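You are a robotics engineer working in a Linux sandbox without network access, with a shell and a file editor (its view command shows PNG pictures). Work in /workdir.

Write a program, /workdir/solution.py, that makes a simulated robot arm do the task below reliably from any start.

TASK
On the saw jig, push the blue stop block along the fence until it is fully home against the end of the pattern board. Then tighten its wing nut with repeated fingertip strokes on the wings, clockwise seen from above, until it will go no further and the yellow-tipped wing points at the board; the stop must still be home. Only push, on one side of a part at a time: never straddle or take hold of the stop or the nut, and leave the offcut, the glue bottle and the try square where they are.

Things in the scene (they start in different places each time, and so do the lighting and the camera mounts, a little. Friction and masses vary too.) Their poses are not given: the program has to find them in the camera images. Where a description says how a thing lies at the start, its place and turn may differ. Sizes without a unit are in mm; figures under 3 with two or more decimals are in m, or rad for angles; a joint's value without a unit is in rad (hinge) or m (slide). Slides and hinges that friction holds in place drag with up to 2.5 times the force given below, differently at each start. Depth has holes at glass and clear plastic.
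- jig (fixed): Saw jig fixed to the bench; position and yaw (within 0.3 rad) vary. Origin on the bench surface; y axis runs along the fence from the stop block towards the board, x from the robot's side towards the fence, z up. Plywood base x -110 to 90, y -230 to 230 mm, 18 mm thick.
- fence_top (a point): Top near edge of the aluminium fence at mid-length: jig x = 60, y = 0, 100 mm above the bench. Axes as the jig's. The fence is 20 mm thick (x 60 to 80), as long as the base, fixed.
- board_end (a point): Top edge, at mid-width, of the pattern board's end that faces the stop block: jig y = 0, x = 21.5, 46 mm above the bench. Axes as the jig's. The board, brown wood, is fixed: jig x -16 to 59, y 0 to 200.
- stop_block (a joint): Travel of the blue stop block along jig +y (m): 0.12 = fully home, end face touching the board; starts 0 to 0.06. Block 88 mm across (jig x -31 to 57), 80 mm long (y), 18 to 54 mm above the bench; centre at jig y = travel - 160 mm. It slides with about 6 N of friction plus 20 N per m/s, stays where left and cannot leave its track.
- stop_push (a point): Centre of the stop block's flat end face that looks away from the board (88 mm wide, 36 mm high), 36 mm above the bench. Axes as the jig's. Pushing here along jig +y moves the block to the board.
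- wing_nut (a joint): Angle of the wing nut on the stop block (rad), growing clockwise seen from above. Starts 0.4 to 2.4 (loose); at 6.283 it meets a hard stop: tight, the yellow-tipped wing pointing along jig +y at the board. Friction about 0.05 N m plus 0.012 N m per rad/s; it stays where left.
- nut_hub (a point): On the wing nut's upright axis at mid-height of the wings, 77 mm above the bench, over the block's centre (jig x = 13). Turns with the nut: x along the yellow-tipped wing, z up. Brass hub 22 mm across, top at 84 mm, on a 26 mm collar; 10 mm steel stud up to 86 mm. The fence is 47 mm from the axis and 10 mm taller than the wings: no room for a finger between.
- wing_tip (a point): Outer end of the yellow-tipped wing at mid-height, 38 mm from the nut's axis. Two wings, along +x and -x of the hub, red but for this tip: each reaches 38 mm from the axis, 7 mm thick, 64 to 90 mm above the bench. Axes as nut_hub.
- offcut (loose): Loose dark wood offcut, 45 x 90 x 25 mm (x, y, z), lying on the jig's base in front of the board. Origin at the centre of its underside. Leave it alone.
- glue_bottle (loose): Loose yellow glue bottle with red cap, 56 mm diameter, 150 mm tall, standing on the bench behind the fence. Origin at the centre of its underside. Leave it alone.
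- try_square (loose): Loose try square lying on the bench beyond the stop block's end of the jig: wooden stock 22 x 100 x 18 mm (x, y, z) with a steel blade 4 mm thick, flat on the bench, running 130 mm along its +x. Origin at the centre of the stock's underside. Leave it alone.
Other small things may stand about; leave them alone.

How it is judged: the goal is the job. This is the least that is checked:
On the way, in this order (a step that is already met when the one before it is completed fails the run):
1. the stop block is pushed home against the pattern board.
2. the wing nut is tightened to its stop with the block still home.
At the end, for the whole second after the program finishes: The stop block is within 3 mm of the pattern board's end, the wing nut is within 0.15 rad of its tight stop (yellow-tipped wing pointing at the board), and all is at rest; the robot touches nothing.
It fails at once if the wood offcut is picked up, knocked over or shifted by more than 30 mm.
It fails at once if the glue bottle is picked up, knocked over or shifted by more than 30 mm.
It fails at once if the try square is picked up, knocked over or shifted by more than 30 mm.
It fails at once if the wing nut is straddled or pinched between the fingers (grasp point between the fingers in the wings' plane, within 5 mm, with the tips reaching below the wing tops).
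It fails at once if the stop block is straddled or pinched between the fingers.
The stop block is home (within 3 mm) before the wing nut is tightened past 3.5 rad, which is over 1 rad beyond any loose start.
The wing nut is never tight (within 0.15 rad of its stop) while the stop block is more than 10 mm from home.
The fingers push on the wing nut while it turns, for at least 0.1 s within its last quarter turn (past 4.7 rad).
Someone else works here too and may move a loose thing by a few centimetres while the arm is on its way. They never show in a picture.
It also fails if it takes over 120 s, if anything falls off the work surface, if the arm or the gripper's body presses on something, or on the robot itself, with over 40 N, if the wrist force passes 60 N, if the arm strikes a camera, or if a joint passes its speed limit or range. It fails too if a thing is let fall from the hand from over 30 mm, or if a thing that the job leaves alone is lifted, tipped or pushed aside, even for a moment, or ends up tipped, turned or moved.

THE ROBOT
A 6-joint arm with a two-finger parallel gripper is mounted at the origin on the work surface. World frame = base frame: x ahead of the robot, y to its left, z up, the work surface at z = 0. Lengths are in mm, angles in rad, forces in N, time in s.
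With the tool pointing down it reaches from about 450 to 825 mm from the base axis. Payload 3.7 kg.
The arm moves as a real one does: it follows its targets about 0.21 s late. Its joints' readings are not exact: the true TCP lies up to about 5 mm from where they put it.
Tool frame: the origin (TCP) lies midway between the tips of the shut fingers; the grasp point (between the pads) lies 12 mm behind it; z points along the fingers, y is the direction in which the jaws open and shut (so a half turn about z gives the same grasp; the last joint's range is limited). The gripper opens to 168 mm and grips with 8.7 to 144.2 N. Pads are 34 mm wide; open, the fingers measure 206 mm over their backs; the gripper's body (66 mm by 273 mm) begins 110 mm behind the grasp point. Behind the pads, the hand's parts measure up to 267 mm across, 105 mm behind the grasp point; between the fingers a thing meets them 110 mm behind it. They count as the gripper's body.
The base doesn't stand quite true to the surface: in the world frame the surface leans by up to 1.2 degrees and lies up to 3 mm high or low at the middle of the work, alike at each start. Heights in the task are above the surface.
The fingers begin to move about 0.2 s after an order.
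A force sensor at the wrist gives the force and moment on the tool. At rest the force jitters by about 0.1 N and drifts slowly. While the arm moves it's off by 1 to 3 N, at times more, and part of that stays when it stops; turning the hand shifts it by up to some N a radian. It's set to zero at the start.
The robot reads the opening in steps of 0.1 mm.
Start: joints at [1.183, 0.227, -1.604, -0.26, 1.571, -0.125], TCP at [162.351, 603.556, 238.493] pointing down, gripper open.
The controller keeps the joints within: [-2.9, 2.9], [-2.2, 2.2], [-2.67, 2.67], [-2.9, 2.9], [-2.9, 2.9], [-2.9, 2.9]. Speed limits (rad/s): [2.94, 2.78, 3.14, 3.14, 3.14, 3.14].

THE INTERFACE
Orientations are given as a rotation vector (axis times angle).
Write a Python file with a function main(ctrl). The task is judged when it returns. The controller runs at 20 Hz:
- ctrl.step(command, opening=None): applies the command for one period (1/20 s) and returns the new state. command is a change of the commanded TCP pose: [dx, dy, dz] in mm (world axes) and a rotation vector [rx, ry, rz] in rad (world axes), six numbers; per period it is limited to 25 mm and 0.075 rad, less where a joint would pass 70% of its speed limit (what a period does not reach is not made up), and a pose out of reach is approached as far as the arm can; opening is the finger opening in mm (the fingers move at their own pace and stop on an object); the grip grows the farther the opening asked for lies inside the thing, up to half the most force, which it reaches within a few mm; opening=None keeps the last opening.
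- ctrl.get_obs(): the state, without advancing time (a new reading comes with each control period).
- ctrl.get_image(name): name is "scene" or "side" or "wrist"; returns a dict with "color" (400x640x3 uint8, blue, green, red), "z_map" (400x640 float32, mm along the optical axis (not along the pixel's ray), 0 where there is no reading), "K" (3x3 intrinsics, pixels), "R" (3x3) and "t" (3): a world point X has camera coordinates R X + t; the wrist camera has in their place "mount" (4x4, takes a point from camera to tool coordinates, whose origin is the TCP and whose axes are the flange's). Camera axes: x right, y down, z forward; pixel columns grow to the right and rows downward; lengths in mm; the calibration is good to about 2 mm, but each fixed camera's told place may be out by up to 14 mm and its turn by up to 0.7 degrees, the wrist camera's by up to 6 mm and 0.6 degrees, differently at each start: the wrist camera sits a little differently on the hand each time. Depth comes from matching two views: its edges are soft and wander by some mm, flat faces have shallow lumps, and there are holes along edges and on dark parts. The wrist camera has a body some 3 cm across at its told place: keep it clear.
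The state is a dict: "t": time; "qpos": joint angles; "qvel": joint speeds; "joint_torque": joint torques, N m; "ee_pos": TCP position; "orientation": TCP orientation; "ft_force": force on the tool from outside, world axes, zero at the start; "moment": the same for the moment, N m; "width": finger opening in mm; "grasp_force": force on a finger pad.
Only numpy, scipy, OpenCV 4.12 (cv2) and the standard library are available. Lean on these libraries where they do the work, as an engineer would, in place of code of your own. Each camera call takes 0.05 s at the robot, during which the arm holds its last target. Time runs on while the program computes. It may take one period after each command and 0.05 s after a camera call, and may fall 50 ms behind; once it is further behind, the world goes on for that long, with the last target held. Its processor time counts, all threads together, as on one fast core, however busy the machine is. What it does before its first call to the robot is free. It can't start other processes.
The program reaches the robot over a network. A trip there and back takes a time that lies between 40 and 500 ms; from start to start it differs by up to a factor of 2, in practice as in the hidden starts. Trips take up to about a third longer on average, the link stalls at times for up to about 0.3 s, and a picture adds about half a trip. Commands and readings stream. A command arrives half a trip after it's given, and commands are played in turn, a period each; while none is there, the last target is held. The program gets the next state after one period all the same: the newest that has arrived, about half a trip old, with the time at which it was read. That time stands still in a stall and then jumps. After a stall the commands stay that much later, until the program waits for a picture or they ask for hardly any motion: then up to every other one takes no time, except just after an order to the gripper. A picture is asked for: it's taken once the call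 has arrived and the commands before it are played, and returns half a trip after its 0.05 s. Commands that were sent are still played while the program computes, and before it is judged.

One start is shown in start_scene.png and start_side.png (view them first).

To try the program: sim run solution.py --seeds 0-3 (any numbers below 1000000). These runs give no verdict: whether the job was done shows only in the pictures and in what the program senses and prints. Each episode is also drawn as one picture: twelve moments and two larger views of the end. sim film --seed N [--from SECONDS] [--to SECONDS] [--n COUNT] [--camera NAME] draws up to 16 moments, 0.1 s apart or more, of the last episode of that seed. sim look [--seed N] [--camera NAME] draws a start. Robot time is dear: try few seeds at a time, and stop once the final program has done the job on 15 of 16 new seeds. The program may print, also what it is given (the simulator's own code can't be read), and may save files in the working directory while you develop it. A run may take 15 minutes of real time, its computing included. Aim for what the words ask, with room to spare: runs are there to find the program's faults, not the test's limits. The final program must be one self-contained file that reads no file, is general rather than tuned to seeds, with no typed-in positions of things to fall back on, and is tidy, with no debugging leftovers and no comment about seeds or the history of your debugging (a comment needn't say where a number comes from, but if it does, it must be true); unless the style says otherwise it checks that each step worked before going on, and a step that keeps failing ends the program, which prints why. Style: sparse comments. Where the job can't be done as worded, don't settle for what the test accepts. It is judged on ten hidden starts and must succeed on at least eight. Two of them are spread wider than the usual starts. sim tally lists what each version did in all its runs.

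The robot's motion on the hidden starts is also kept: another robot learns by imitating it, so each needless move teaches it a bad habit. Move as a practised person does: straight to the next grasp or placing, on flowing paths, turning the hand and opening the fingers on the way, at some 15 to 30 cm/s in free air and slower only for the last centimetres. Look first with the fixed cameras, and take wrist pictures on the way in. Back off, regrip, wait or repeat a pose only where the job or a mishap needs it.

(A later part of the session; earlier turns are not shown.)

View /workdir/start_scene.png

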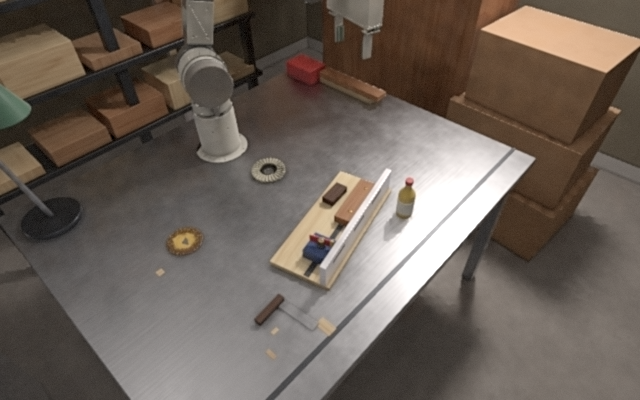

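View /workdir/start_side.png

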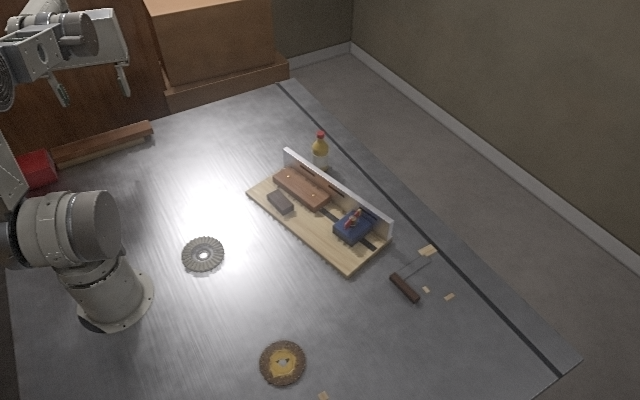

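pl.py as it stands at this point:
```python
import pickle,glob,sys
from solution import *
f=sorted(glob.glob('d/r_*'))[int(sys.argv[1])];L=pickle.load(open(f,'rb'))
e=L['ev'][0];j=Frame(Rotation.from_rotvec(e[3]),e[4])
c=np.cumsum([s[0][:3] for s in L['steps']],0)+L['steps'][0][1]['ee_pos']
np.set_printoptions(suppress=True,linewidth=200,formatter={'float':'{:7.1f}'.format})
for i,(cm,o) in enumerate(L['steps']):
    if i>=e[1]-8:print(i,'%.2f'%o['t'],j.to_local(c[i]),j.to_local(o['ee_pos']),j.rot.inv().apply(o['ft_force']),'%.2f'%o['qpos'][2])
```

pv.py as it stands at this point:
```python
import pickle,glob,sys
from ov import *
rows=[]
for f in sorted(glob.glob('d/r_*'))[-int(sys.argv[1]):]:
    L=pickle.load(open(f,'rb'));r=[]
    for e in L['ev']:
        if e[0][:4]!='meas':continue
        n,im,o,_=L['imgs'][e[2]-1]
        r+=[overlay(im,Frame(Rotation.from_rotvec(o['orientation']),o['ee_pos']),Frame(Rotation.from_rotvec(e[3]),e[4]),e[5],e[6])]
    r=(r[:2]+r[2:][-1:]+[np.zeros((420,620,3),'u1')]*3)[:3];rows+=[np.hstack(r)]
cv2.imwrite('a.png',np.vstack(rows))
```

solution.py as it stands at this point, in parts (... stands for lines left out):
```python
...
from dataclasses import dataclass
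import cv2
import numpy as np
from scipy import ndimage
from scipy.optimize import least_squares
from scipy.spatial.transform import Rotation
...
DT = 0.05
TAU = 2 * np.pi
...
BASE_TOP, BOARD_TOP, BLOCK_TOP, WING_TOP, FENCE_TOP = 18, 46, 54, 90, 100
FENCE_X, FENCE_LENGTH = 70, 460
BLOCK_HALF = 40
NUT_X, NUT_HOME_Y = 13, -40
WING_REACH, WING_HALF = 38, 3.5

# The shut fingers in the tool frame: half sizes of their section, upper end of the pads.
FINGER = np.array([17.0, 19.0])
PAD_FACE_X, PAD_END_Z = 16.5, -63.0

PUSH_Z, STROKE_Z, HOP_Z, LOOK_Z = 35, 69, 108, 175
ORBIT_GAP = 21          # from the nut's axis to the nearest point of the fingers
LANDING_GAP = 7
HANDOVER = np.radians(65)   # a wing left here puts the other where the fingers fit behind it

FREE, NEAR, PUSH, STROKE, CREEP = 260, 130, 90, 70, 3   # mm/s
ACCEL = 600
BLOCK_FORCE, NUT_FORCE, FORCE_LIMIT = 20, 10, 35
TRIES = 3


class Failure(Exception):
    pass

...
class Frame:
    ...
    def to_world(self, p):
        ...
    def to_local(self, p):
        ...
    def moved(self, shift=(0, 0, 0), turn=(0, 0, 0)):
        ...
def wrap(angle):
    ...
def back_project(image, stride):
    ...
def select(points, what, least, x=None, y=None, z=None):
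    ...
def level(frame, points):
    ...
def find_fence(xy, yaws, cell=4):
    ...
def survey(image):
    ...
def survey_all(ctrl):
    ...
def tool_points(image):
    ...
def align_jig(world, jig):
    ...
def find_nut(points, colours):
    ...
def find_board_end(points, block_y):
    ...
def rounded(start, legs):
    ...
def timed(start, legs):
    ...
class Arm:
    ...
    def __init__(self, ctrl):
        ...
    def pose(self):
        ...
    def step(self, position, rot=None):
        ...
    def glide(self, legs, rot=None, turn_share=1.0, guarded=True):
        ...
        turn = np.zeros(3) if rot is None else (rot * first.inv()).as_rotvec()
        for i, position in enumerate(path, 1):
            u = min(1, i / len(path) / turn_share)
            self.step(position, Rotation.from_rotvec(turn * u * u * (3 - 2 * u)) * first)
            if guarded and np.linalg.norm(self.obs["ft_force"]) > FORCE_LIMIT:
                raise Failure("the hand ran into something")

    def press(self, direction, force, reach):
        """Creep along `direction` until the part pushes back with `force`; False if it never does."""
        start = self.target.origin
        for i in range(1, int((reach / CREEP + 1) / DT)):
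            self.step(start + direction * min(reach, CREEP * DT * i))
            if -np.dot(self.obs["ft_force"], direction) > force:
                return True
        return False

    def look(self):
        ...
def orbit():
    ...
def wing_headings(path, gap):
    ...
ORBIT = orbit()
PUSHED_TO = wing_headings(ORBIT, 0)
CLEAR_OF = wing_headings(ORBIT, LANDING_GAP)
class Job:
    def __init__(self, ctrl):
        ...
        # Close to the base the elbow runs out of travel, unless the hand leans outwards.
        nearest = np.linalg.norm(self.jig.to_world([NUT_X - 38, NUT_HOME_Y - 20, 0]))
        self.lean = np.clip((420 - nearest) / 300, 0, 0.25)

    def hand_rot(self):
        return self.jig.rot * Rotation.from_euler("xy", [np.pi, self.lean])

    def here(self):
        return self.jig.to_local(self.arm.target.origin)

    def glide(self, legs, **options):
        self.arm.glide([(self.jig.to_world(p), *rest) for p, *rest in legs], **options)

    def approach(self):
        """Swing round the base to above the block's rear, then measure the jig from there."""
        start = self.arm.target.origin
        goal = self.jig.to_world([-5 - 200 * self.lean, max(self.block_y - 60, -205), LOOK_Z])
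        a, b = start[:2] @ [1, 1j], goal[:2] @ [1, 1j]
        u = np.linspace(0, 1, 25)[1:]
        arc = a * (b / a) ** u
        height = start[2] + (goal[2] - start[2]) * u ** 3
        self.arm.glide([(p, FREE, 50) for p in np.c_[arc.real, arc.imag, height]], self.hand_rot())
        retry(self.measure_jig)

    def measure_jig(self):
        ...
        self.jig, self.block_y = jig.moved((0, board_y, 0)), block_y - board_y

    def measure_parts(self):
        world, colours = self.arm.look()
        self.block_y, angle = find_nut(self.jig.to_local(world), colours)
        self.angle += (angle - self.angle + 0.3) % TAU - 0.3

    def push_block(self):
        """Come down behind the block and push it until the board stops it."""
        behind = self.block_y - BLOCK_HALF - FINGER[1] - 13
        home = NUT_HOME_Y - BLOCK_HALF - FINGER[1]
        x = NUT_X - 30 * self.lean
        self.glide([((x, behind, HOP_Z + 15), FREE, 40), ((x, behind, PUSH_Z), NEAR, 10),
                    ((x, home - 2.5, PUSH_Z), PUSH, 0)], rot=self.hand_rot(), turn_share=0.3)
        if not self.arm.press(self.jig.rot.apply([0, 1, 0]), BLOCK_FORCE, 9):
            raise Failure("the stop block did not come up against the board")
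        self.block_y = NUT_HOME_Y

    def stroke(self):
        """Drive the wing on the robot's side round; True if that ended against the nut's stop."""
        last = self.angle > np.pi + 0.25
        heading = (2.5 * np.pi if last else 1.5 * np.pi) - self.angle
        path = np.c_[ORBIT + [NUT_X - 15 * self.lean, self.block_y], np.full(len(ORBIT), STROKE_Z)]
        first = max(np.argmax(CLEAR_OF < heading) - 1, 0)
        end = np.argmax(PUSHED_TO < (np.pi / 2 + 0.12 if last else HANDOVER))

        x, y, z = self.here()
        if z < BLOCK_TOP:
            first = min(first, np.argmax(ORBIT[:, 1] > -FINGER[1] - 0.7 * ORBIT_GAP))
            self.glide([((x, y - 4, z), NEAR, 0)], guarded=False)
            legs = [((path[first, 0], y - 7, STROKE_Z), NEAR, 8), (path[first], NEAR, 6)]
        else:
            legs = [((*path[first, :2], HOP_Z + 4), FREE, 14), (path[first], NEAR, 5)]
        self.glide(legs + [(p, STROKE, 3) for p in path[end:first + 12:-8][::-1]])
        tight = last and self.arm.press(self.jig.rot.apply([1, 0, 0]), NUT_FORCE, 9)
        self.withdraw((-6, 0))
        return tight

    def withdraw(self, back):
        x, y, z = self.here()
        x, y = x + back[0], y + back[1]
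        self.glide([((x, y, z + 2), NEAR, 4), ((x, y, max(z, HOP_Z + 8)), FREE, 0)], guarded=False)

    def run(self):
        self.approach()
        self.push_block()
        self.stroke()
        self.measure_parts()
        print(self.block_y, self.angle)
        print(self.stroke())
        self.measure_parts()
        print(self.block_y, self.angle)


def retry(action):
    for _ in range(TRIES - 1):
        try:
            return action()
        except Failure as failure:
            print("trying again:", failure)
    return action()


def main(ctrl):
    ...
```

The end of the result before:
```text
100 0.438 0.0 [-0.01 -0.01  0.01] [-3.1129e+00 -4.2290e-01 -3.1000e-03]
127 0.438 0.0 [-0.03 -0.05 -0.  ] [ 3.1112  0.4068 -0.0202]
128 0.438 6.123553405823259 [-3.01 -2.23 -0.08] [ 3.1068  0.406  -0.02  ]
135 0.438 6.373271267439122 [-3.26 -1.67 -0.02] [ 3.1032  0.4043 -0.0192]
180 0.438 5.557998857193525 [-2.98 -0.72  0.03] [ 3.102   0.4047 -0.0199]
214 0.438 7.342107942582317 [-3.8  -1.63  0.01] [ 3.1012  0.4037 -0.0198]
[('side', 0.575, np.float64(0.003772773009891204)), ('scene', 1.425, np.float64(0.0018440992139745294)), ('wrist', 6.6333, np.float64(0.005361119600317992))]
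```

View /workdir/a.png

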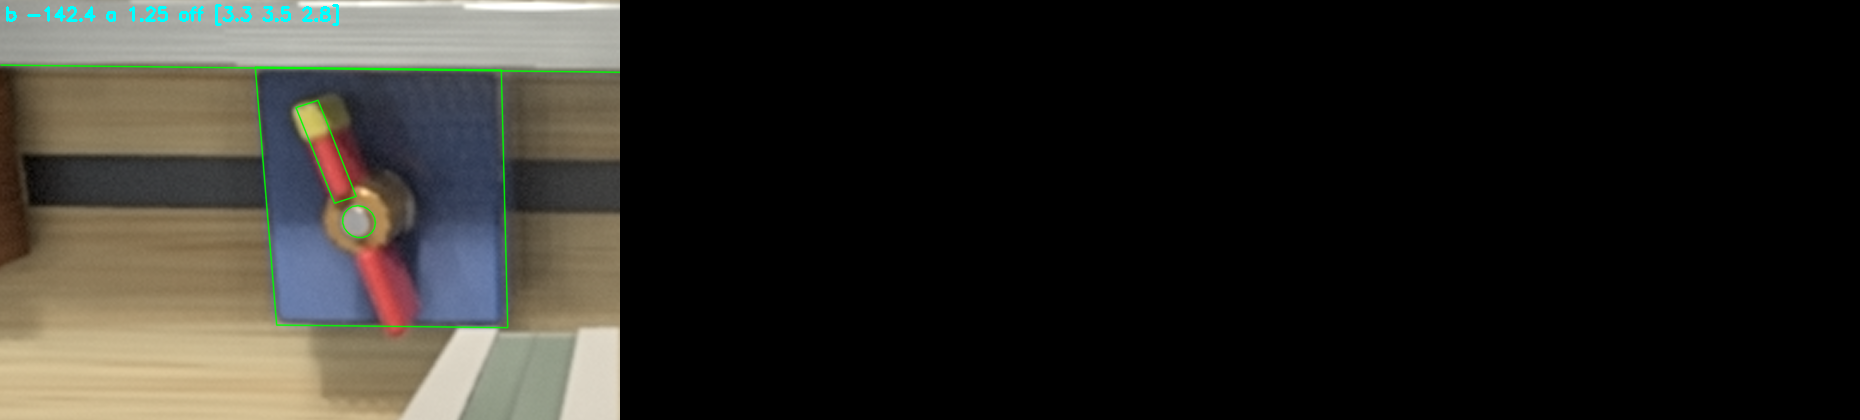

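```bash
cd /workdir; python3 - <<'E'
s=open('solution.py').read()
a=s.index("    def press(");b=s.index("    def look(")
s=s[:a]+'''    def press(self, direction, force):
        """Creep on along `direction` until the part pushes back with `force`.

        Readings come late, so the target is never let run further ahead of the fingers than
        the arm's own spring can take up."""
        start, lead = self.target.origin, 1.4 * force / STIFFNESS
        advance = 0.0
        for _ in range(int(PRESS_TIME / DT)):
            reached = np.dot(self.obs["ee_pos"] - start, direction)
            if -np.dot(self.obs["ft_force"], direction) > force and reached > -PRESS_RANGE:
                return
            if reached > PRESS_RANGE:
                break
            advance = max(advance, min(advance + CREEP * DT, max(reached, -2) + lead))
            self.step(start + direction * advance)
        raise Failure("felt no hard stop where it should be")

'''+s[b:]
a=s.index("    def push_block(");b=s.index("def retry(")
s=s[:a]+'''    def push_block(self):
        """Come down behind the block and push it until the board stops it."""
        behind = self.block_y - BLOCK_HALF - FINGER[1] - 13
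        home = NUT_HOME_Y - BLOCK_HALF - FINGER[1]
        x = NUT_X - 30 * self.lean
        self.glide([((x, behind, HOP_Z), FREE, 20), ((x, behind, PUSH_Z), NEAR, 10),
                    ((x, home + 1, PUSH_Z), PUSH, 0)], rot=self.hand_rot(), turn_share=0.3)
        self.arm.press(self.jig.rot.apply([0, 1, 0]), BLOCK_FORCE)
        print("block contact", self.fingers()[1] - home)
        self.jig = self.jig.moved((0, self.fingers()[1] - home, 0))
        self.block_y = NUT_HOME_Y

    def stroke(self):
        """Drive the wing on the robot's side round: the yellow one to its stop, the red one on."""
        last = self.angle > np.pi + 0.25
        heading = (2.5 * np.pi if last else 1.5 * np.pi) - self.angle
        path = np.c_[ORBIT + [NUT_X - 15 * self.lean, self.block_y], np.full(len(ORBIT), STROKE_Z)]
        first = max(np.argmax(CLEAR_OF < heading) - 1, 0)
        end = np.argmax(PUSHED_TO < (np.pi / 2 if last else HANDOVER))

        x, y, z = self.fingers()
        if z < BLOCK_TOP:
            first = min(first, np.argmax(ORBIT[:, 1] > -FINGER[1] - 0.7 * ORBIT_GAP))
            legs = [((x, y - 5, z), NEAR, 4), ((path[first, 0], y - 8, STROKE_Z), NEAR, 8),
                    (path[first], NEAR, 6)]
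        else:
            legs = [((*path[first, :2], HOP_Z), FREE, 14), (path[first], NEAR, 5)]
        self.glide(legs + [(p, STROKE, 3) for p in path[end:first + 12:-8][::-1]])
        if last:
            self.arm.press(self.jig.rot.apply([1, 0, 0]), NUT_FORCE)
            print("nut contact", self.fingers() - path[end])
        self.lift_from(path[end] - [8, 0, 0])
        return last

    def lift_from(self, point):
        self.glide([(point, NEAR, 5), ((*point[:2], max(point[2], HOP_Z)), FREE, 0)], guarded=False)

    def run(self):
        self.approach()
        self.push_block()
        self.stroke()
        self.measure_parts()
        self.stroke()
        self.measure_parts()


'''+s[b:]
s=s.replace('''    def here(self):
        return self.jig.to_local(self.arm.target.origin)''','''    def fingers(self):
        return self.jig.to_local(self.arm.obs["ee_pos"])''')
s=s.replace("35, 69, 108, 175","35, 69, 116, 160").replace("260, 130, 90, 70, 3 ","260, 130, 90, 70, 10")
s=s.replace("BLOCK_FORCE, NUT_FORCE, FORCE_LIMIT = 20, 10, 35","""BLOCK_FORCE, NUT_FORCE, FORCE_LIMIT = 20, 11, 42
STIFFNESS = 4.3         # N/mm, of the arm at the fingertips
PRESS_RANGE, PRESS_TIME = 9, 6""").replace("max(self.block_y - 60, -205)","max(self.block_y - 60, -198)")
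open('solution.py','w').write(s)
E
cat solution.py tail.py > dbg.py; sim run dbg.py --seeds 0; python3 pl.py -1; python3 pv.py 1
```

View /workdir/a.png

```text
seed 0: ran (20.03 s, 0.28 s of it while the program computed)
  peaks (forces smoothed over 0.04 s; joint_speed as a share of its limit): {'wrist_N': 37.64, 'joint_speed': 0.22}
  printed:
      measure_jig t=6.2 blk -112.4 ang 2.224 lean 0.09  [426. -57.   3.]
    block contact 0.7002065241938311
      push_block t=9.2 blk -40.0 ang 2.224 lean 0.09  
      stroke t=12.3 blk -40.0 ang 2.224 lean 0.09 False 
      measure_parts t=13.0 blk -38.5 ang 3.421 lean 0.09  
    nut contact [-0.01629615 -0.20936143  0.00489961]
      stroke t=17.8 blk -38.5 ang 3.421 lean 0.09 True 
      measure_parts t=18.5 blk -39.2 ang 6.271 lean 0.09  
seed 0 drawn, picture: /workdir/pics/film_7_0.png
1 run
81 5.22 [  -22.7  -166.9   159.1] [   16.0   -45.1   191.3] [    3.1    -1.7     0.1] -2.15
82 5.26 [  -24.8  -171.4   157.7] [   14.2   -55.5   189.2] [    2.2    -1.7     0.3] -2.16
83 5.32 [  -26.3  -174.6   156.6] [   11.3   -69.9   186.1] [    2.2    -1.1    -1.3] -2.17
84 5.37 [  -27.2  -176.4   156.1] [    8.4   -82.1   183.4] [    1.3    -1.2     0.1] -2.19
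85 5.42 [  -27.5  -177.1   155.8] [    4.6   -96.3   180.1] [    1.1    -0.8    -0.6] -2.20
86 5.47 [  -27.5  -177.1   155.8] [    1.6  -106.3   177.6] [    0.9    -1.8    -0.0] -2.21
87 5.53 [  -27.5  -177.1   155.8] [   -2.9  -119.8   174.2] [    1.3    -2.0     1.0] -2.23
88 5.57 [  -27.5  -177.1   155.8] [   -6.2  -128.9   171.7] [    0.9    -2.8     0.6] -2.24
89 6.29 [  -26.9  -177.2   155.2] [  -27.2  -175.9   156.8] [    1.2    -1.2    -0.1] -2.30
90 6.33 [  -25.5  -177.5   153.7] [  -27.2  -176.0   156.8] [    1.2    -1.1     0.0] -2.30
91 6.39 [  -22.9  -178.0   151.0] [  -27.3  -176.2   156.8] [    1.4    -1.0    -0.2] -2.30
92 6.44 [  -19.3  -178.7   147.2] [  -27.3  -176.3   156.8] [    1.2    -0.9    -0.2] -2.30
93 6.48 [  -14.7  -179.6   142.4] [  -27.4  -176.4   156.8] [    1.2    -1.0    -0.1] -2.30
94 6.52 [   -9.1  -180.6   136.5] [  -27.4  -176.4   156.8] [    1.3    -1.1    -0.2] -2.30
95 6.58 [   -2.6  -181.9   129.6] [  -27.4  -176.5   156.8] [    1.3    -1.0    -0.1] -2.30
96 6.64 [    2.8  -182.9   122.7] [  -27.4  -176.5   156.8] [    1.4    -1.0    -0.1] -2.30
97 6.67 [    6.7  -183.6   115.4] [  -27.4  -176.6   156.8] [    1.4    -1.0    -0.3] -2.30
98 6.72 [    9.2  -184.1   107.5] [  -27.2  -176.7   156.9] [    1.2    -0.9     0.2] -2.30
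99 6.78 [   10.3  -184.3    99.5] [  -26.3  -177.1   156.8] [    0.6    -0.9     0.6] -2.30
100 6.83 [   10.4  -184.4    92.7] [  -25.5  -177.5   156.0] [    1.0    -1.1     1.1] -2.30
101 6.87 [   10.4  -184.4    86.2] [  -24.1  -177.9   154.6] [    0.3    -0.9     1.4] -2.30
102 6.93 [   10.4  -184.4    79.7] [  -20.5  -178.7   151.0] [    0.2    -0.8     1.5] -2.30
103 6.98 [   10.4  -184.4    73.2] [  -16.7  -179.4   147.2] [    0.7    -0.8     1.3] -2.29
104 7.03 [   10.4  -184.4    66.7] [  -12.3  -180.2   142.4] [    1.7    -1.6     1.1] -2.29
105 7.08 [   10.4  -184.4    60.2] [   -7.8  -181.0   136.8] [    1.4    -0.9     1.0] -2.29
106 7.12 [   10.4  -184.4    53.7] [   -4.8  -181.5   132.6] [    1.0    -0.6     1.2] -2.28
107 7.19 [   10.4  -184.4    47.3] [    1.3  -182.5   122.2] [    1.0    -0.5    -0.1] -2.28
108 7.24 [   10.4  -184.1    42.3] [    4.8  -183.2   115.1] [    2.4    -0.8    -0.5] -2.28
109 7.29 [   10.4  -182.8    38.7] [    7.2  -183.7   107.7] [    1.9    -1.6    -0.4] -2.29
110 7.32 [   10.4  -180.4    36.4] [    7.9  -183.8   104.0] [    2.4    -0.7    -0.2] -2.29
111 7.38 [   10.4  -176.8    35.2] [    9.1  -183.9    94.5] [    1.4    -0.9    -0.2] -2.30
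112 7.43 [   10.4  -172.2    35.0] [    9.7  -184.1    87.9] [    1.0    -0.5    -0.3] -2.31
113 7.48 [   10.4  -167.7    35.0] [   10.2  -184.2    81.5] [    1.2    -0.6    -0.2] -2.32
114 7.53 [   10.4  -163.2    35.0] [   10.5  -184.3    76.2] [    1.4    -0.6    -0.1] -2.32
115 7.59 [   10.4  -158.7    35.0] [   10.9  -184.4    67.7] [    1.4    -1.1    -0.3] -2.33
116 7.63 [   10.4  -154.2    35.0] [   10.9  -184.4    62.4] [    1.1    -1.2    -0.4] -2.34
117 7.69 [   10.4  -149.7    35.0] [   10.7  -184.3    55.0] [    0.7    -1.2    -0.1] -2.35
118 7.73 [   10.4  -145.2    35.0] [   10.4  -183.9    50.1] [    0.8    -0.9    -0.7] -2.35
119 7.78 [   10.4  -140.7    35.0] [    9.9  -183.1    45.7] [    1.1    -1.5    -1.1] -2.36
120 7.82 [   10.4  -136.2    35.0] [    9.5  -181.9    42.1] [    1.3    -1.3    -1.4] -2.36
121 7.88 [   10.4  -131.7    35.0] [    9.1  -178.9    38.1] [    1.1    -1.5    -0.8] -2.37
122 7.94 [   10.4  -127.2    35.0] [    9.2  -175.2    36.7] [    0.7    -1.6    -0.6] -2.37
123 7.97 [   10.4  -122.7    35.0] [    9.6  -172.6    36.4] [    0.9    -1.8    -0.4] -2.37
124 8.04 [   10.4  -118.2    35.0] [   10.0  -168.1    36.5] [    0.5   -10.0    -4.5] -2.38
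125 8.09 [   10.4  -113.7    35.0] [   10.0  -164.4    36.5] [    0.4   -10.6    -5.7] -2.38
126 8.12 [   10.4  -109.2    35.0] [   10.0  -162.4    36.5] [    0.2   -10.8    -4.9] -2.38
127 8.15 [   10.4  -104.7    35.0] [   10.0  -159.6    36.5] [   -0.4   -11.5    -5.1] -2.39
128 8.22 [   10.4  -101.0    35.0] [   10.0  -153.3    36.5] [   -0.5   -10.7    -4.2] -2.39
129 8.28 [   10.4   -98.9    35.0] [   10.0  -148.2    36.4] [   -0.5   -10.6    -4.2] -2.39
130 8.33 [   10.4   -98.0    35.0] [   10.0  -143.8    36.4] [   -0.7   -11.8    -3.3] -2.39
131 8.39 [   10.4   -97.5    35.0] [   10.0  -138.5    36.3] [   -1.2   -11.0    -3.5] -2.40
132 8.43 [   10.4   -97.0    35.0] [   10.0  -134.8    36.3] [   -1.6   -11.5    -4.4] -2.40
133 8.47 [   10.4   -96.5    35.0] [   10.0  -131.1    36.3] [   -1.8   -11.2    -4.4] -2.40
134 8.52 [   10.4   -96.0    35.0] [   10.0  -127.3    36.3] [   -2.0   -10.4    -5.1] -2.40
135 8.56 [   10.4   -95.5    35.0] [   10.0  -123.6    36.2] [   -1.5   -11.3    -5.5] -2.40
136 8.63 [   10.4   -95.0    35.0] [   10.0  -116.9    36.2] [   -1.5   -11.6    -6.7] -2.40
137 8.68 [   10.4   -94.5    35.0] [   10.0  -113.2    36.2] [   -1.8   -10.7    -6.9] -2.41
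138 8.72 [   10.4   -94.0    35.0] [   10.0  -109.8    36.1] [   -1.9   -10.0    -6.0] -2.41
139 8.78 [   10.4   -93.5    35.0] [   10.0  -105.3    36.1] [   -0.7    -8.8    -7.3] -2.41
140 8.82 [   10.4   -93.5    35.0] [   10.0  -103.2    36.1] [   -1.4    -8.8    -8.2] -2.41
141 8.89 [   10.4   -93.5    35.0] [   10.0  -101.0    36.1] [   -1.2    -9.3    -7.5] -2.41
142 8.94 [   10.4   -93.5    35.0] [   10.0   -99.9    36.0] [   -1.4    -9.4    -7.4] -2.41
143 8.96 [   10.4   -93.4    35.0] [   10.0   -99.6    36.0] [   -1.2    -9.5    -7.2] -2.41
144 9.03 [   10.4   -93.1    35.0] [   10.0   -98.5    36.0] [   -1.2    -9.6    -6.6] -2.41
145 9.09 [   10.4   -92.6    35.0] [    9.9   -98.3    36.1] [    0.5   -14.8    -9.1] -2.41
146 9.12 [   10.4   -92.1    35.0] [    9.9   -98.3    36.1] [    1.5   -16.1   -10.5] -2.41
147 9.18 [   10.4   -91.8    35.0] [    9.9   -98.3    36.2] [    3.8   -18.6   -12.8] -2.41
148 9.23 [   10.4   -91.8    35.0] [    9.8   -98.3    36.2] [    5.7   -20.5   -14.4] -2.41
149 9.29 [   10.4   -92.6    35.1] [    9.8   -98.3    36.2] [    7.8   -22.3   -16.1] -2.41
150 9.32 [   10.3   -94.7    35.3] [    9.8   -98.3    36.2] [    8.3   -22.8   -16.5] -2.41
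151 9.39 [   10.1   -98.3    35.7] [    9.8   -98.3    36.3] [    9.2   -23.7   -17.4] -2.41
152 9.43 [    9.7  -101.4    36.3] [    9.8   -98.3    36.3] [    9.4   -24.0   -17.3] -2.41
153 9.45 [    8.5  -103.1    37.6] [    9.8   -98.3    36.3] [    9.6   -24.2   -17.6] -2.41
154 9.54 [    6.4  -103.6    40.0] [    9.8   -98.3    36.3] [   10.8   -25.8   -19.0] -2.41
155 9.58 [    3.2  -104.0    43.4] [    9.8   -98.3    36.3] [   11.9   -27.0   -19.9] -2.41
156 9.62 [   -0.9  -104.4    47.9] [    9.7   -98.3    36.3] [   12.7   -27.9   -20.3] -2.41
157 9.67 [   -5.3  -104.8    52.6] [    9.7   -98.3    36.4] [   13.5   -29.3   -22.0] -2.41
158 9.73 [   -9.7  -105.2    57.3] [    9.7   -98.3    36.4] [   12.4   -29.1   -20.5] -2.41
159 9.79 [  -13.7  -105.6    61.7] [    9.7   -98.3    36.4] [    7.9   -24.0   -18.2] -2.41
160 9.84 [  -16.7  -105.7    64.9] [    9.7   -98.4    36.5] [    5.3   -18.6   -14.7] -2.41
161 9.88 [  -18.7  -104.6    67.1] [    9.8   -98.4    36.6] [    2.7   -12.5   -10.1] -2.41
162 9.93 [  -20.0  -102.4    68.4] [    9.7   -98.4    36.8] [    1.8    -5.6    -4.7] -2.41
163 9.97 [  -20.5   -98.8    69.0] [    9.6   -98.4    37.3] [    1.3    -0.9    -0.8] -2.41
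164 10.03 [  -20.5   -93.7    69.0] [    8.1   -99.7    38.8] [    2.1    -0.5    -1.4] -2.41
165 10.08 [  -20.5   -87.3    69.0] [    5.6  -100.7    40.6] [    2.1    -0.8    -1.2] -2.42
166 10.13 [  -20.5   -80.9    69.0] [    2.6  -101.5    43.5] [    2.0    -0.8    -2.2] -2.42
167 10.18 [  -20.6   -75.2    69.0] [   -0.6  -102.2    47.3] [    1.2    -0.6    -1.0] -2.43
168 10.23 [  -21.9   -70.7    69.0] [   -3.9  -102.8    51.8] [    0.0    -0.7    -0.3] -2.44
169 10.28 [  -23.8   -67.3    69.0] [   -7.0  -103.4    56.5] [    0.7    -1.8    -0.1] -2.44
170 10.34 [  -25.3   -64.2    69.0] [  -10.1  -103.8    61.8] [    0.8    -1.9     0.0] -2.45
171 10.39 [  -26.0   -60.8    69.0] [  -12.3  -103.6    65.6] [    0.8    -1.6     0.5] -2.45
172 10.44 [  -26.2   -57.3    69.0] [  -14.2  -102.8    68.4] [    0.3    -1.5     1.0] -2.46
173 10.47 [  -26.3   -53.9    69.0] [  -15.2  -101.7    69.6] [    1.2    -2.2     1.3] -2.46
174 10.54 [  -26.3   -50.4    69.0] [  -17.0   -97.8    70.6] [    1.9    -2.5     1.0] -2.46
175 10.56 [  -26.3   -46.9    69.0] [  -17.4   -96.5    70.6] [    1.5    -2.3     0.6] -2.46
176 10.62 [  -26.3   -43.4    69.0] [  -18.8   -90.7    70.1] [    1.8    -2.4    -0.0] -2.46
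177 10.69 [  -26.3   -40.0    69.0] [  -20.3   -82.1    69.2] [    2.6    -1.0     0.7] -2.47
178 10.74 [  -26.3   -36.5    69.0] [  -21.5   -76.7    68.7] [    2.2    -1.0    -0.0] -2.47
179 10.78 [  -26.3   -33.0    69.0] [  -22.6   -72.8    68.6] [    0.7    -1.4    -0.4] -2.47
180 10.82 [  -26.3   -29.5    69.0] [  -23.6   -69.4    68.7] [    1.2    -1.5    -0.7] -2.47
181 10.88 [  -26.3   -26.0    69.0] [  -24.6   -65.2    69.1] [    1.0    -1.1     0.1] -2.48
182 10.93 [  -26.3   -22.6    69.0] [  -25.0   -61.9    69.6] [    1.4    -1.6    -0.4] -2.48
183 10.98 [  -26.1   -19.1    69.0] [  -25.3   -58.6    70.0] [    1.5    -1.3     0.0] -2.48
184 11.03 [  -25.6   -15.6    69.0] [  -25.5   -55.2    70.1] [    1.6    -1.6     0.3] -2.48
185 11.09 [  -24.6   -12.3    69.0] [  -25.7   -51.2    70.1] [    1.6    -1.8    -0.3] -2.48
186 11.13 [  -23.0    -9.2    69.0] [  -25.9   -48.3    70.0] [    1.1    -1.6     0.0] -2.48
187 11.17 [  -20.9    -6.5    69.0] [  -26.0   -46.0    70.0] [    0.5    -0.9    -0.4] -2.48
188 11.22 [  -18.4    -4.1    69.0] [  -26.4   -43.2    69.9] [    0.3    -7.2    -0.2] -2.48
189 11.28 [  -15.5    -2.1    69.0] [  -26.7   -39.5    69.7] [   -0.0    -6.5     0.9] -2.48
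190 11.33 [  -12.4    -0.7    69.0] [  -27.0   -35.5    69.5] [   -0.3    -6.3     0.2] -2.48
191 11.38 [   -9.0     0.2    69.0] [  -27.1   -32.5    69.4] [    0.0    -6.0     0.1] -2.48
192 11.44 [   -5.6     0.6    69.0] [  -27.0   -27.5    69.4] [   -0.0    -5.4    -0.9] -2.48
193 11.48 [   -2.2     0.7    69.0] [  -26.8   -24.2    69.5] [   -1.2    -3.0    -0.9] -2.48
194 11.53 [   -0.1     0.7    69.0] [  -26.4   -20.4    69.5] [   -1.3    -3.3    -0.3] -2.47
195 11.58 [    0.8     0.7    69.0] [  -25.8   -16.9    69.6] [   -1.7    -2.9    -0.1] -2.47
196 11.63 [   -0.1     0.7    69.0] [  -24.8   -13.6    69.6] [   -1.6    -3.1     1.0] -2.47
197 11.68 [   -2.1     0.7    69.0] [  -23.4   -10.6    69.7] [   -1.5    -3.5     0.6] -2.46
198 11.72 [   -5.0     0.7    69.3] [  -21.8    -8.2    69.7] [   -1.4    -3.1     0.7] -2.45
199 11.77 [   -6.7     0.7    70.7] [  -19.9    -6.2    69.8] [   -1.7    -3.4     0.2] -2.45
200 11.82 [   -7.2     0.7    73.4] [  -17.3    -4.0    69.8] [   -2.2    -2.7     0.4] -2.44
201 11.87 [   -7.2     0.7    77.5] [  -14.5    -2.4    69.7] [   -2.2    -4.5     0.1] -2.43
202 11.93 [   -7.2     0.7    83.1] [  -10.5    -0.9    69.6] [   -1.9    -5.2     1.4] -2.42
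203 11.98 [   -7.2     0.7    90.2] [   -7.5    -0.4    69.4] [   -4.0    -6.6     3.3] -2.41
204 12.03 [   -7.2     0.7    98.0] [   -5.4    -0.0    69.3] [   -4.0    -4.6     3.3] -2.40
205 12.08 [   -7.2     0.7   104.5] [   -3.3     0.3    68.9] [   -3.5    -3.3     3.0] -2.40
206 12.12 [   -7.2     0.7   109.5] [   -2.6     0.6    68.7] [   -2.9    -3.0     3.0] -2.39
207 12.19 [   -7.2     0.7   113.1] [   -2.6     0.9    68.7] [   -1.3    -2.5    -0.7] -2.39
208 12.23 [   -7.2     0.7   115.2] [   -2.9     1.2    69.2] [    1.7    -0.8    -0.4] -2.39
209 12.28 [   -7.2     0.7   116.0] [   -3.8     1.4    70.3] [    1.3    -0.9    -0.9] -2.40
210 12.33 [   -7.2     0.7   116.0] [   -5.1     1.5    72.0] [    1.0    -0.7    -0.7] -2.40
211 12.39 [   -7.2     0.7   116.0] [   -6.6     1.5    75.0] [    0.3    -0.8    -1.6] -2.40
212 12.43 [   -7.2     0.7   116.0] [   -7.5     1.6    77.9] [    0.3    -0.8    -1.3] -2.39
213 13.13 [   -6.8    -0.1   116.0] [   -7.7     1.3   115.9] [    1.3    -1.1     0.0] -2.33
214 13.18 [   -5.9    -1.9   116.0] [   -7.6     1.3   116.0] [    1.4    -1.1    -0.1] -2.33
215 13.24 [   -4.2    -5.2   116.0] [   -7.5     1.3   116.3] [    1.4    -1.1    -0.2] -2.33
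216 13.28 [   -1.8    -9.7   116.0] [   -7.5     1.3   116.4] [    1.3    -1.1    -0.3] -2.33
217 13.32 [    1.2   -15.5   116.0] [   -7.4     1.2   116.5] [    1.4    -1.3    -0.2] -2.33
218 13.37 [    5.0   -22.7   116.0] [   -7.3     1.2   116.6] [    1.3    -1.1    -0.1] -2.33
219 13.44 [    9.4   -31.1   116.0] [   -7.3     1.2   116.7] [    1.1    -1.1    -0.1] -2.33
220 13.49 [   14.4   -40.8   116.0] [   -7.3     1.2   116.8] [    1.0    -1.1    -0.2] -2.33
221 13.54 [   19.1   -49.8   116.0] [   -7.2     1.2   116.8] [    1.0    -1.0    -0.3] -2.33
222 13.58 [   23.2   -57.5   116.0] [   -7.0     1.1   117.0] [    1.0    -0.7    -0.3] -2.33
223 13.62 [   26.5   -63.9   116.0] [   -6.7     0.8   117.2] [    0.7    -0.3    -0.5] -2.33
224 13.65 [   29.2   -69.1   115.6] [   -6.3     0.3   117.4] [    0.6    -0.3    -0.2] -2.33
225 13.70 [   31.1   -72.8   114.1] [   -5.4    -1.5   117.5] [    1.0    -0.3     0.1] -2.33
226 13.78 [   32.5   -75.3   111.6] [   -2.9    -6.4   117.5] [    0.6    -0.2     0.4] -2.32
227 13.83 [   33.3   -77.0   107.9] [   -0.5   -10.8   117.5] [    0.1    -0.6    -0.1] -2.32
228 13.88 [   33.7   -77.7   102.8] [    2.5   -16.4   117.4] [   -0.0    -0.7    -0.5] -2.31
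229 13.93 [   33.7   -77.8    96.4] [    6.2   -23.4   117.4] [    0.1    -0.8     0.0] -2.31
230 13.99 [   33.7   -77.8    90.0] [   11.0   -32.7   117.3] [    0.3    -0.9     1.4] -2.29
231 14.02 [   33.7   -77.8    83.6] [   13.1   -36.8   117.2] [    0.6    -1.4     0.5] -2.29
232 14.05 [   33.7   -77.8    77.8] [   15.8   -42.3   117.0] [    1.0    -1.0     0.0] -2.28
233 14.13 [   33.7   -77.8    73.5] [   21.9   -54.9   116.5] [    1.4    -1.9    -0.0] -2.27
234 14.18 [   33.3   -77.8    70.8] [   24.6   -60.2   116.1] [    1.3    -1.7     0.5] -2.26
235 14.22 [   31.7   -77.8    69.3] [   27.3   -65.4   115.3] [    2.0    -1.8     0.3] -2.25
236 14.28 [   28.8   -77.8    69.0] [   29.6   -69.4   113.9] [    1.9    -2.5     0.6] -2.25
237 14.32 [   25.3   -77.8    69.0] [   31.5   -72.3   111.7] [    1.0    -1.5    -0.4] -2.25
238 14.38 [   21.9   -77.8    69.0] [   33.6   -74.5   108.2] [    2.3    -2.3     1.5] -2.25
239 14.44 [   18.4   -77.8    69.0] [   34.7   -75.8   103.0] [    1.6    -1.1    -0.1] -2.26
240 14.49 [   14.9   -77.8    69.0] [   34.9   -76.3    97.4] [    1.4    -0.9     0.7] -2.27
241 14.53 [   11.5   -77.8    69.0] [   34.9   -76.5    92.5] [    1.7    -0.7     0.3] -2.27
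242 14.59 [    8.0   -77.8    69.0] [   34.5   -76.7    85.6] [    1.6    -0.8    -0.7] -2.28
243 14.64 [    4.6   -77.8    69.0] [   33.9   -76.7    80.3] [    1.7    -1.4    -1.2] -2.29
244 14.68 [    1.1   -77.8    69.0] [   33.1   -76.7    76.7] [    1.8    -1.0    -1.0] -2.29
245 14.73 [   -2.4   -77.7    69.0] [   31.5   -76.6    73.3] [    1.9    -1.4    -1.2] -2.30
246 14.77 [   -5.8   -77.7    69.0] [   30.2   -76.7    71.8] [    1.7    -0.8    -0.6] -2.30
247 14.84 [   -9.2   -77.3    69.0] [   26.8   -76.7    70.3] [    7.5     1.4     0.9] -2.32
248 14.86 [  -12.6   -76.3    69.0] [   26.3   -76.7    70.4] [    7.9     1.2     0.3] -2.32
249 14.93 [  -15.7   -74.9    69.0] [   22.9   -76.8    71.1] [    8.7    -0.0    -2.4] -2.34
250 14.99 [  -18.5   -72.9    69.0] [   19.6   -76.9    71.6] [    8.0    -0.7    -1.0] -2.35
251 15.02 [  -21.0   -70.5    69.0] [   18.1   -77.0    71.7] [    8.0    -1.4    -1.1] -2.35
252 15.09 [  -23.1   -67.7    69.0] [   13.3   -77.3    71.9] [    6.6    -1.4     0.2] -2.37
253 15.13 [  -24.6   -64.6    69.0] [   10.4   -77.5    71.8] [    5.6    -2.1    -0.0] -2.38
254 15.18 [  -25.7   -61.3    69.0] [    7.4   -77.6    71.7] [    5.9    -2.0     0.2] -2.39
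255 15.24 [  -26.2   -57.9    69.0] [    2.7   -77.6    71.6] [    5.7    -2.0    -0.3] -2.40
256 15.27 [  -26.3   -54.5    69.0] [    1.0   -77.6    71.6] [    5.2    -2.6    -0.1] -2.41
257 15.32 [  -26.3   -51.0    69.0] [   -2.5   -77.4    71.5] [    4.5    -3.1    -0.2] -2.42
258 15.39 [  -26.3   -47.5    69.0] [   -8.1   -76.6    71.0] [    4.1    -3.3     0.7] -2.43
259 15.43 [  -26.3   -44.1    69.0] [  -11.0   -76.0    70.8] [    3.4    -4.0    -0.1] -2.44
260 15.49 [  -26.3   -40.6    69.0] [  -14.7   -74.5    70.6] [    2.8    -4.3     0.4] -2.45
261 15.53 [  -26.3   -37.2    69.0] [  -17.0   -73.0    70.5] [    3.1    -4.5    -0.2] -2.46
262 15.59 [  -26.3   -33.7    69.0] [  -19.7   -70.4    70.5] [    3.7    -4.7     0.0] -2.46
263 15.63 [  -26.3   -30.2    69.0] [  -21.3   -68.0    70.5] [    3.9    -4.3    -0.1] -2.47
264 15.68 [  -26.3   -26.8    69.0] [  -22.8   -64.8    70.5] [    4.2    -4.2    -0.5] -2.47
265 15.72 [  -26.3   -23.3    69.0] [  -23.5   -62.6    70.5] [    4.2    -4.2     0.4] -2.48
266 15.77 [  -26.3   -19.9    69.0] [  -24.3   -59.5    70.5] [    6.2    -7.5    -1.1] -2.48
267 15.82 [  -26.0   -16.4    69.0] [  -24.7   -56.4    70.5] [    5.1    -8.5     0.4] -2.48
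268 15.88 [  -25.4   -13.0    69.0] [  -25.2   -52.7    70.4] [    3.8    -8.5     0.9] -2.48
269 15.93 [  -24.1    -9.8    69.0] [  -25.7   -48.9    70.2] [    2.4    -8.2     0.2] -2.48
270 15.98 [  -22.4    -6.8    69.0] [  -26.0   -45.4    70.1] [    1.5    -7.6     0.5] -2.48
271 16.04 [  -20.2    -4.1    69.0] [  -26.4   -41.2    69.9] [    1.4    -7.1     0.8] -2.48
272 16.08 [  -17.6    -1.9    69.0] [  -26.7   -38.2    69.8] [    1.2    -6.2     0.6] -2.48
273 16.12 [  -14.6    -0.1    69.0] [  -27.0   -35.7    69.6] [    0.8    -5.7     1.0] -2.48
274 16.18 [  -11.5     1.2    69.0] [  -27.5   -30.8    69.2] [   -0.2    -5.4     0.4] -2.48
275 16.21 [   -9.5     1.7    69.0] [  -27.5   -28.9    69.2] [    0.2    -5.4    -0.4] -2.48
276 16.28 [   -8.7     2.0    69.0] [  -27.2   -23.2    69.2] [   -0.4    -4.4     0.0] -2.48
277 16.33 [   -8.2     2.0    69.0] [  -26.9   -19.6    69.3] [   -0.8    -3.0     0.1] -2.47
278 16.38 [   -7.7     2.0    69.0] [  -26.4   -16.8    69.4] [   -1.5    -3.6    -0.0] -2.47
279 16.40 [   -7.2     2.0    69.0] [  -26.0   -15.2    69.5] [   -2.0    -3.4     0.3] -2.47
280 16.48 [   -7.1     2.0    69.0] [  -24.3   -10.5    69.6] [   -1.8    -2.8    -0.1] -2.46
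281 16.50 [   -7.1     2.0    69.0] [  -23.5    -9.0    69.7] [   -1.6    -2.6     0.1] -2.46
282 16.58 [   -7.1     2.0    69.0] [  -19.9    -4.6    69.8] [   -1.9    -2.9    -0.5] -2.45
283 16.63 [   -7.1     2.0    69.0] [  -17.4    -2.6    69.8] [   -1.1    -3.1     0.1] -2.44
284 16.68 [   -7.1     2.0    69.0] [  -15.0    -1.0    69.6] [   -1.7    -3.3     0.8] -2.43
285 16.73 [   -7.1     2.0    69.0] [  -13.3     0.0    69.4] [   -1.4    -3.7     1.3] -2.43
286 16.77 [   -7.1     2.0    69.0] [  -11.9     0.7    69.2] [   -1.8    -4.1     1.9] -2.42
287 16.82 [   -7.1     2.0    69.0] [  -10.6     1.3    69.1] [   -1.7    -3.9     1.5] -2.42
288 16.88 [   -7.0     2.0    69.0] [   -9.7     1.5    69.1] [   -2.0    -4.5    -0.0] -2.41
289 16.94 [   -6.5     2.0    69.0] [   -9.0     1.7    69.2] [   -6.7    -6.3    -1.9] -2.41
290 16.99 [   -6.0     2.0    69.0] [   -8.8     1.7    69.1] [  -10.0    -6.5     1.5] -2.41
291 17.03 [   -5.5     2.0    69.0] [   -8.7     1.8    69.0] [  -12.3    -6.6     3.6] -2.41
292 17.08 [   -6.3     2.0    69.0] [   -8.6     1.8    69.0] [  -14.2    -6.8     4.6] -2.41
293 17.14 [   -8.3     2.0    69.0] [   -8.6     1.8    68.9] [  -15.6    -6.9     5.3] -2.41
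294 17.19 [  -11.6     2.0    69.0] [   -8.6     1.8    68.9] [  -16.0    -7.1     5.8] -2.41
295 17.24 [  -14.5     2.0    69.6] [   -8.5     1.8    68.9] [  -16.3    -7.1     5.8] -2.41
296 17.28 [  -16.1     2.0    71.2] [   -8.5     1.8    68.9] [  -16.6    -7.1     5.9] -2.41
297 17.33 [  -16.7     2.0    74.1] [   -8.5     1.8    68.9] [  -17.0    -7.2     6.0] -2.41
298 17.38 [  -16.7     2.0    78.4] [   -8.5     1.8    68.9] [  -18.1    -7.2     6.6] -2.41
299 17.43 [  -16.7     2.0    84.1] [   -8.4     1.8    68.9] [  -20.3    -6.9     8.0] -2.41
300 17.48 [  -16.7     2.0    91.2] [   -8.2     1.9    68.8] [  -23.6    -6.2    11.3] -2.41
301 17.54 [  -16.7     2.0    98.7] [   -8.1     1.9    68.7] [  -26.3    -5.9    16.4] -2.41
302 17.59 [  -16.7     2.0   104.9] [   -8.1     1.9    68.7] [  -25.3    -6.8    14.3] -2.41
303 17.64 [  -16.7     2.0   109.8] [   -8.6     1.9    68.8] [  -12.4    -7.1     8.0] -2.41
304 17.68 [  -16.7     2.0   113.2] [   -9.4     2.0    69.2] [   -0.3    -2.4    -1.4] -2.41
305 17.73 [  -16.7     2.0   115.2] [  -10.3     2.8    70.1] [    1.5    -0.5    -0.2] -2.42
306 17.79 [  -16.7     2.0   116.0] [  -12.1     2.9    71.6] [    1.2    -1.4    -0.4] -2.42
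307 17.83 [  -16.7     2.0   116.0] [  -13.6     2.9    73.0] [    0.9    -0.8    -1.0] -2.42
308 17.89 [  -16.7     2.0   116.0] [  -15.5     3.0    75.9] [    1.0    -0.2    -1.3] -2.42
309 17.94 [  -16.7     2.0   116.0] [  -16.7     3.0    79.5] [    0.4    -0.5    -1.0] -2.42
```

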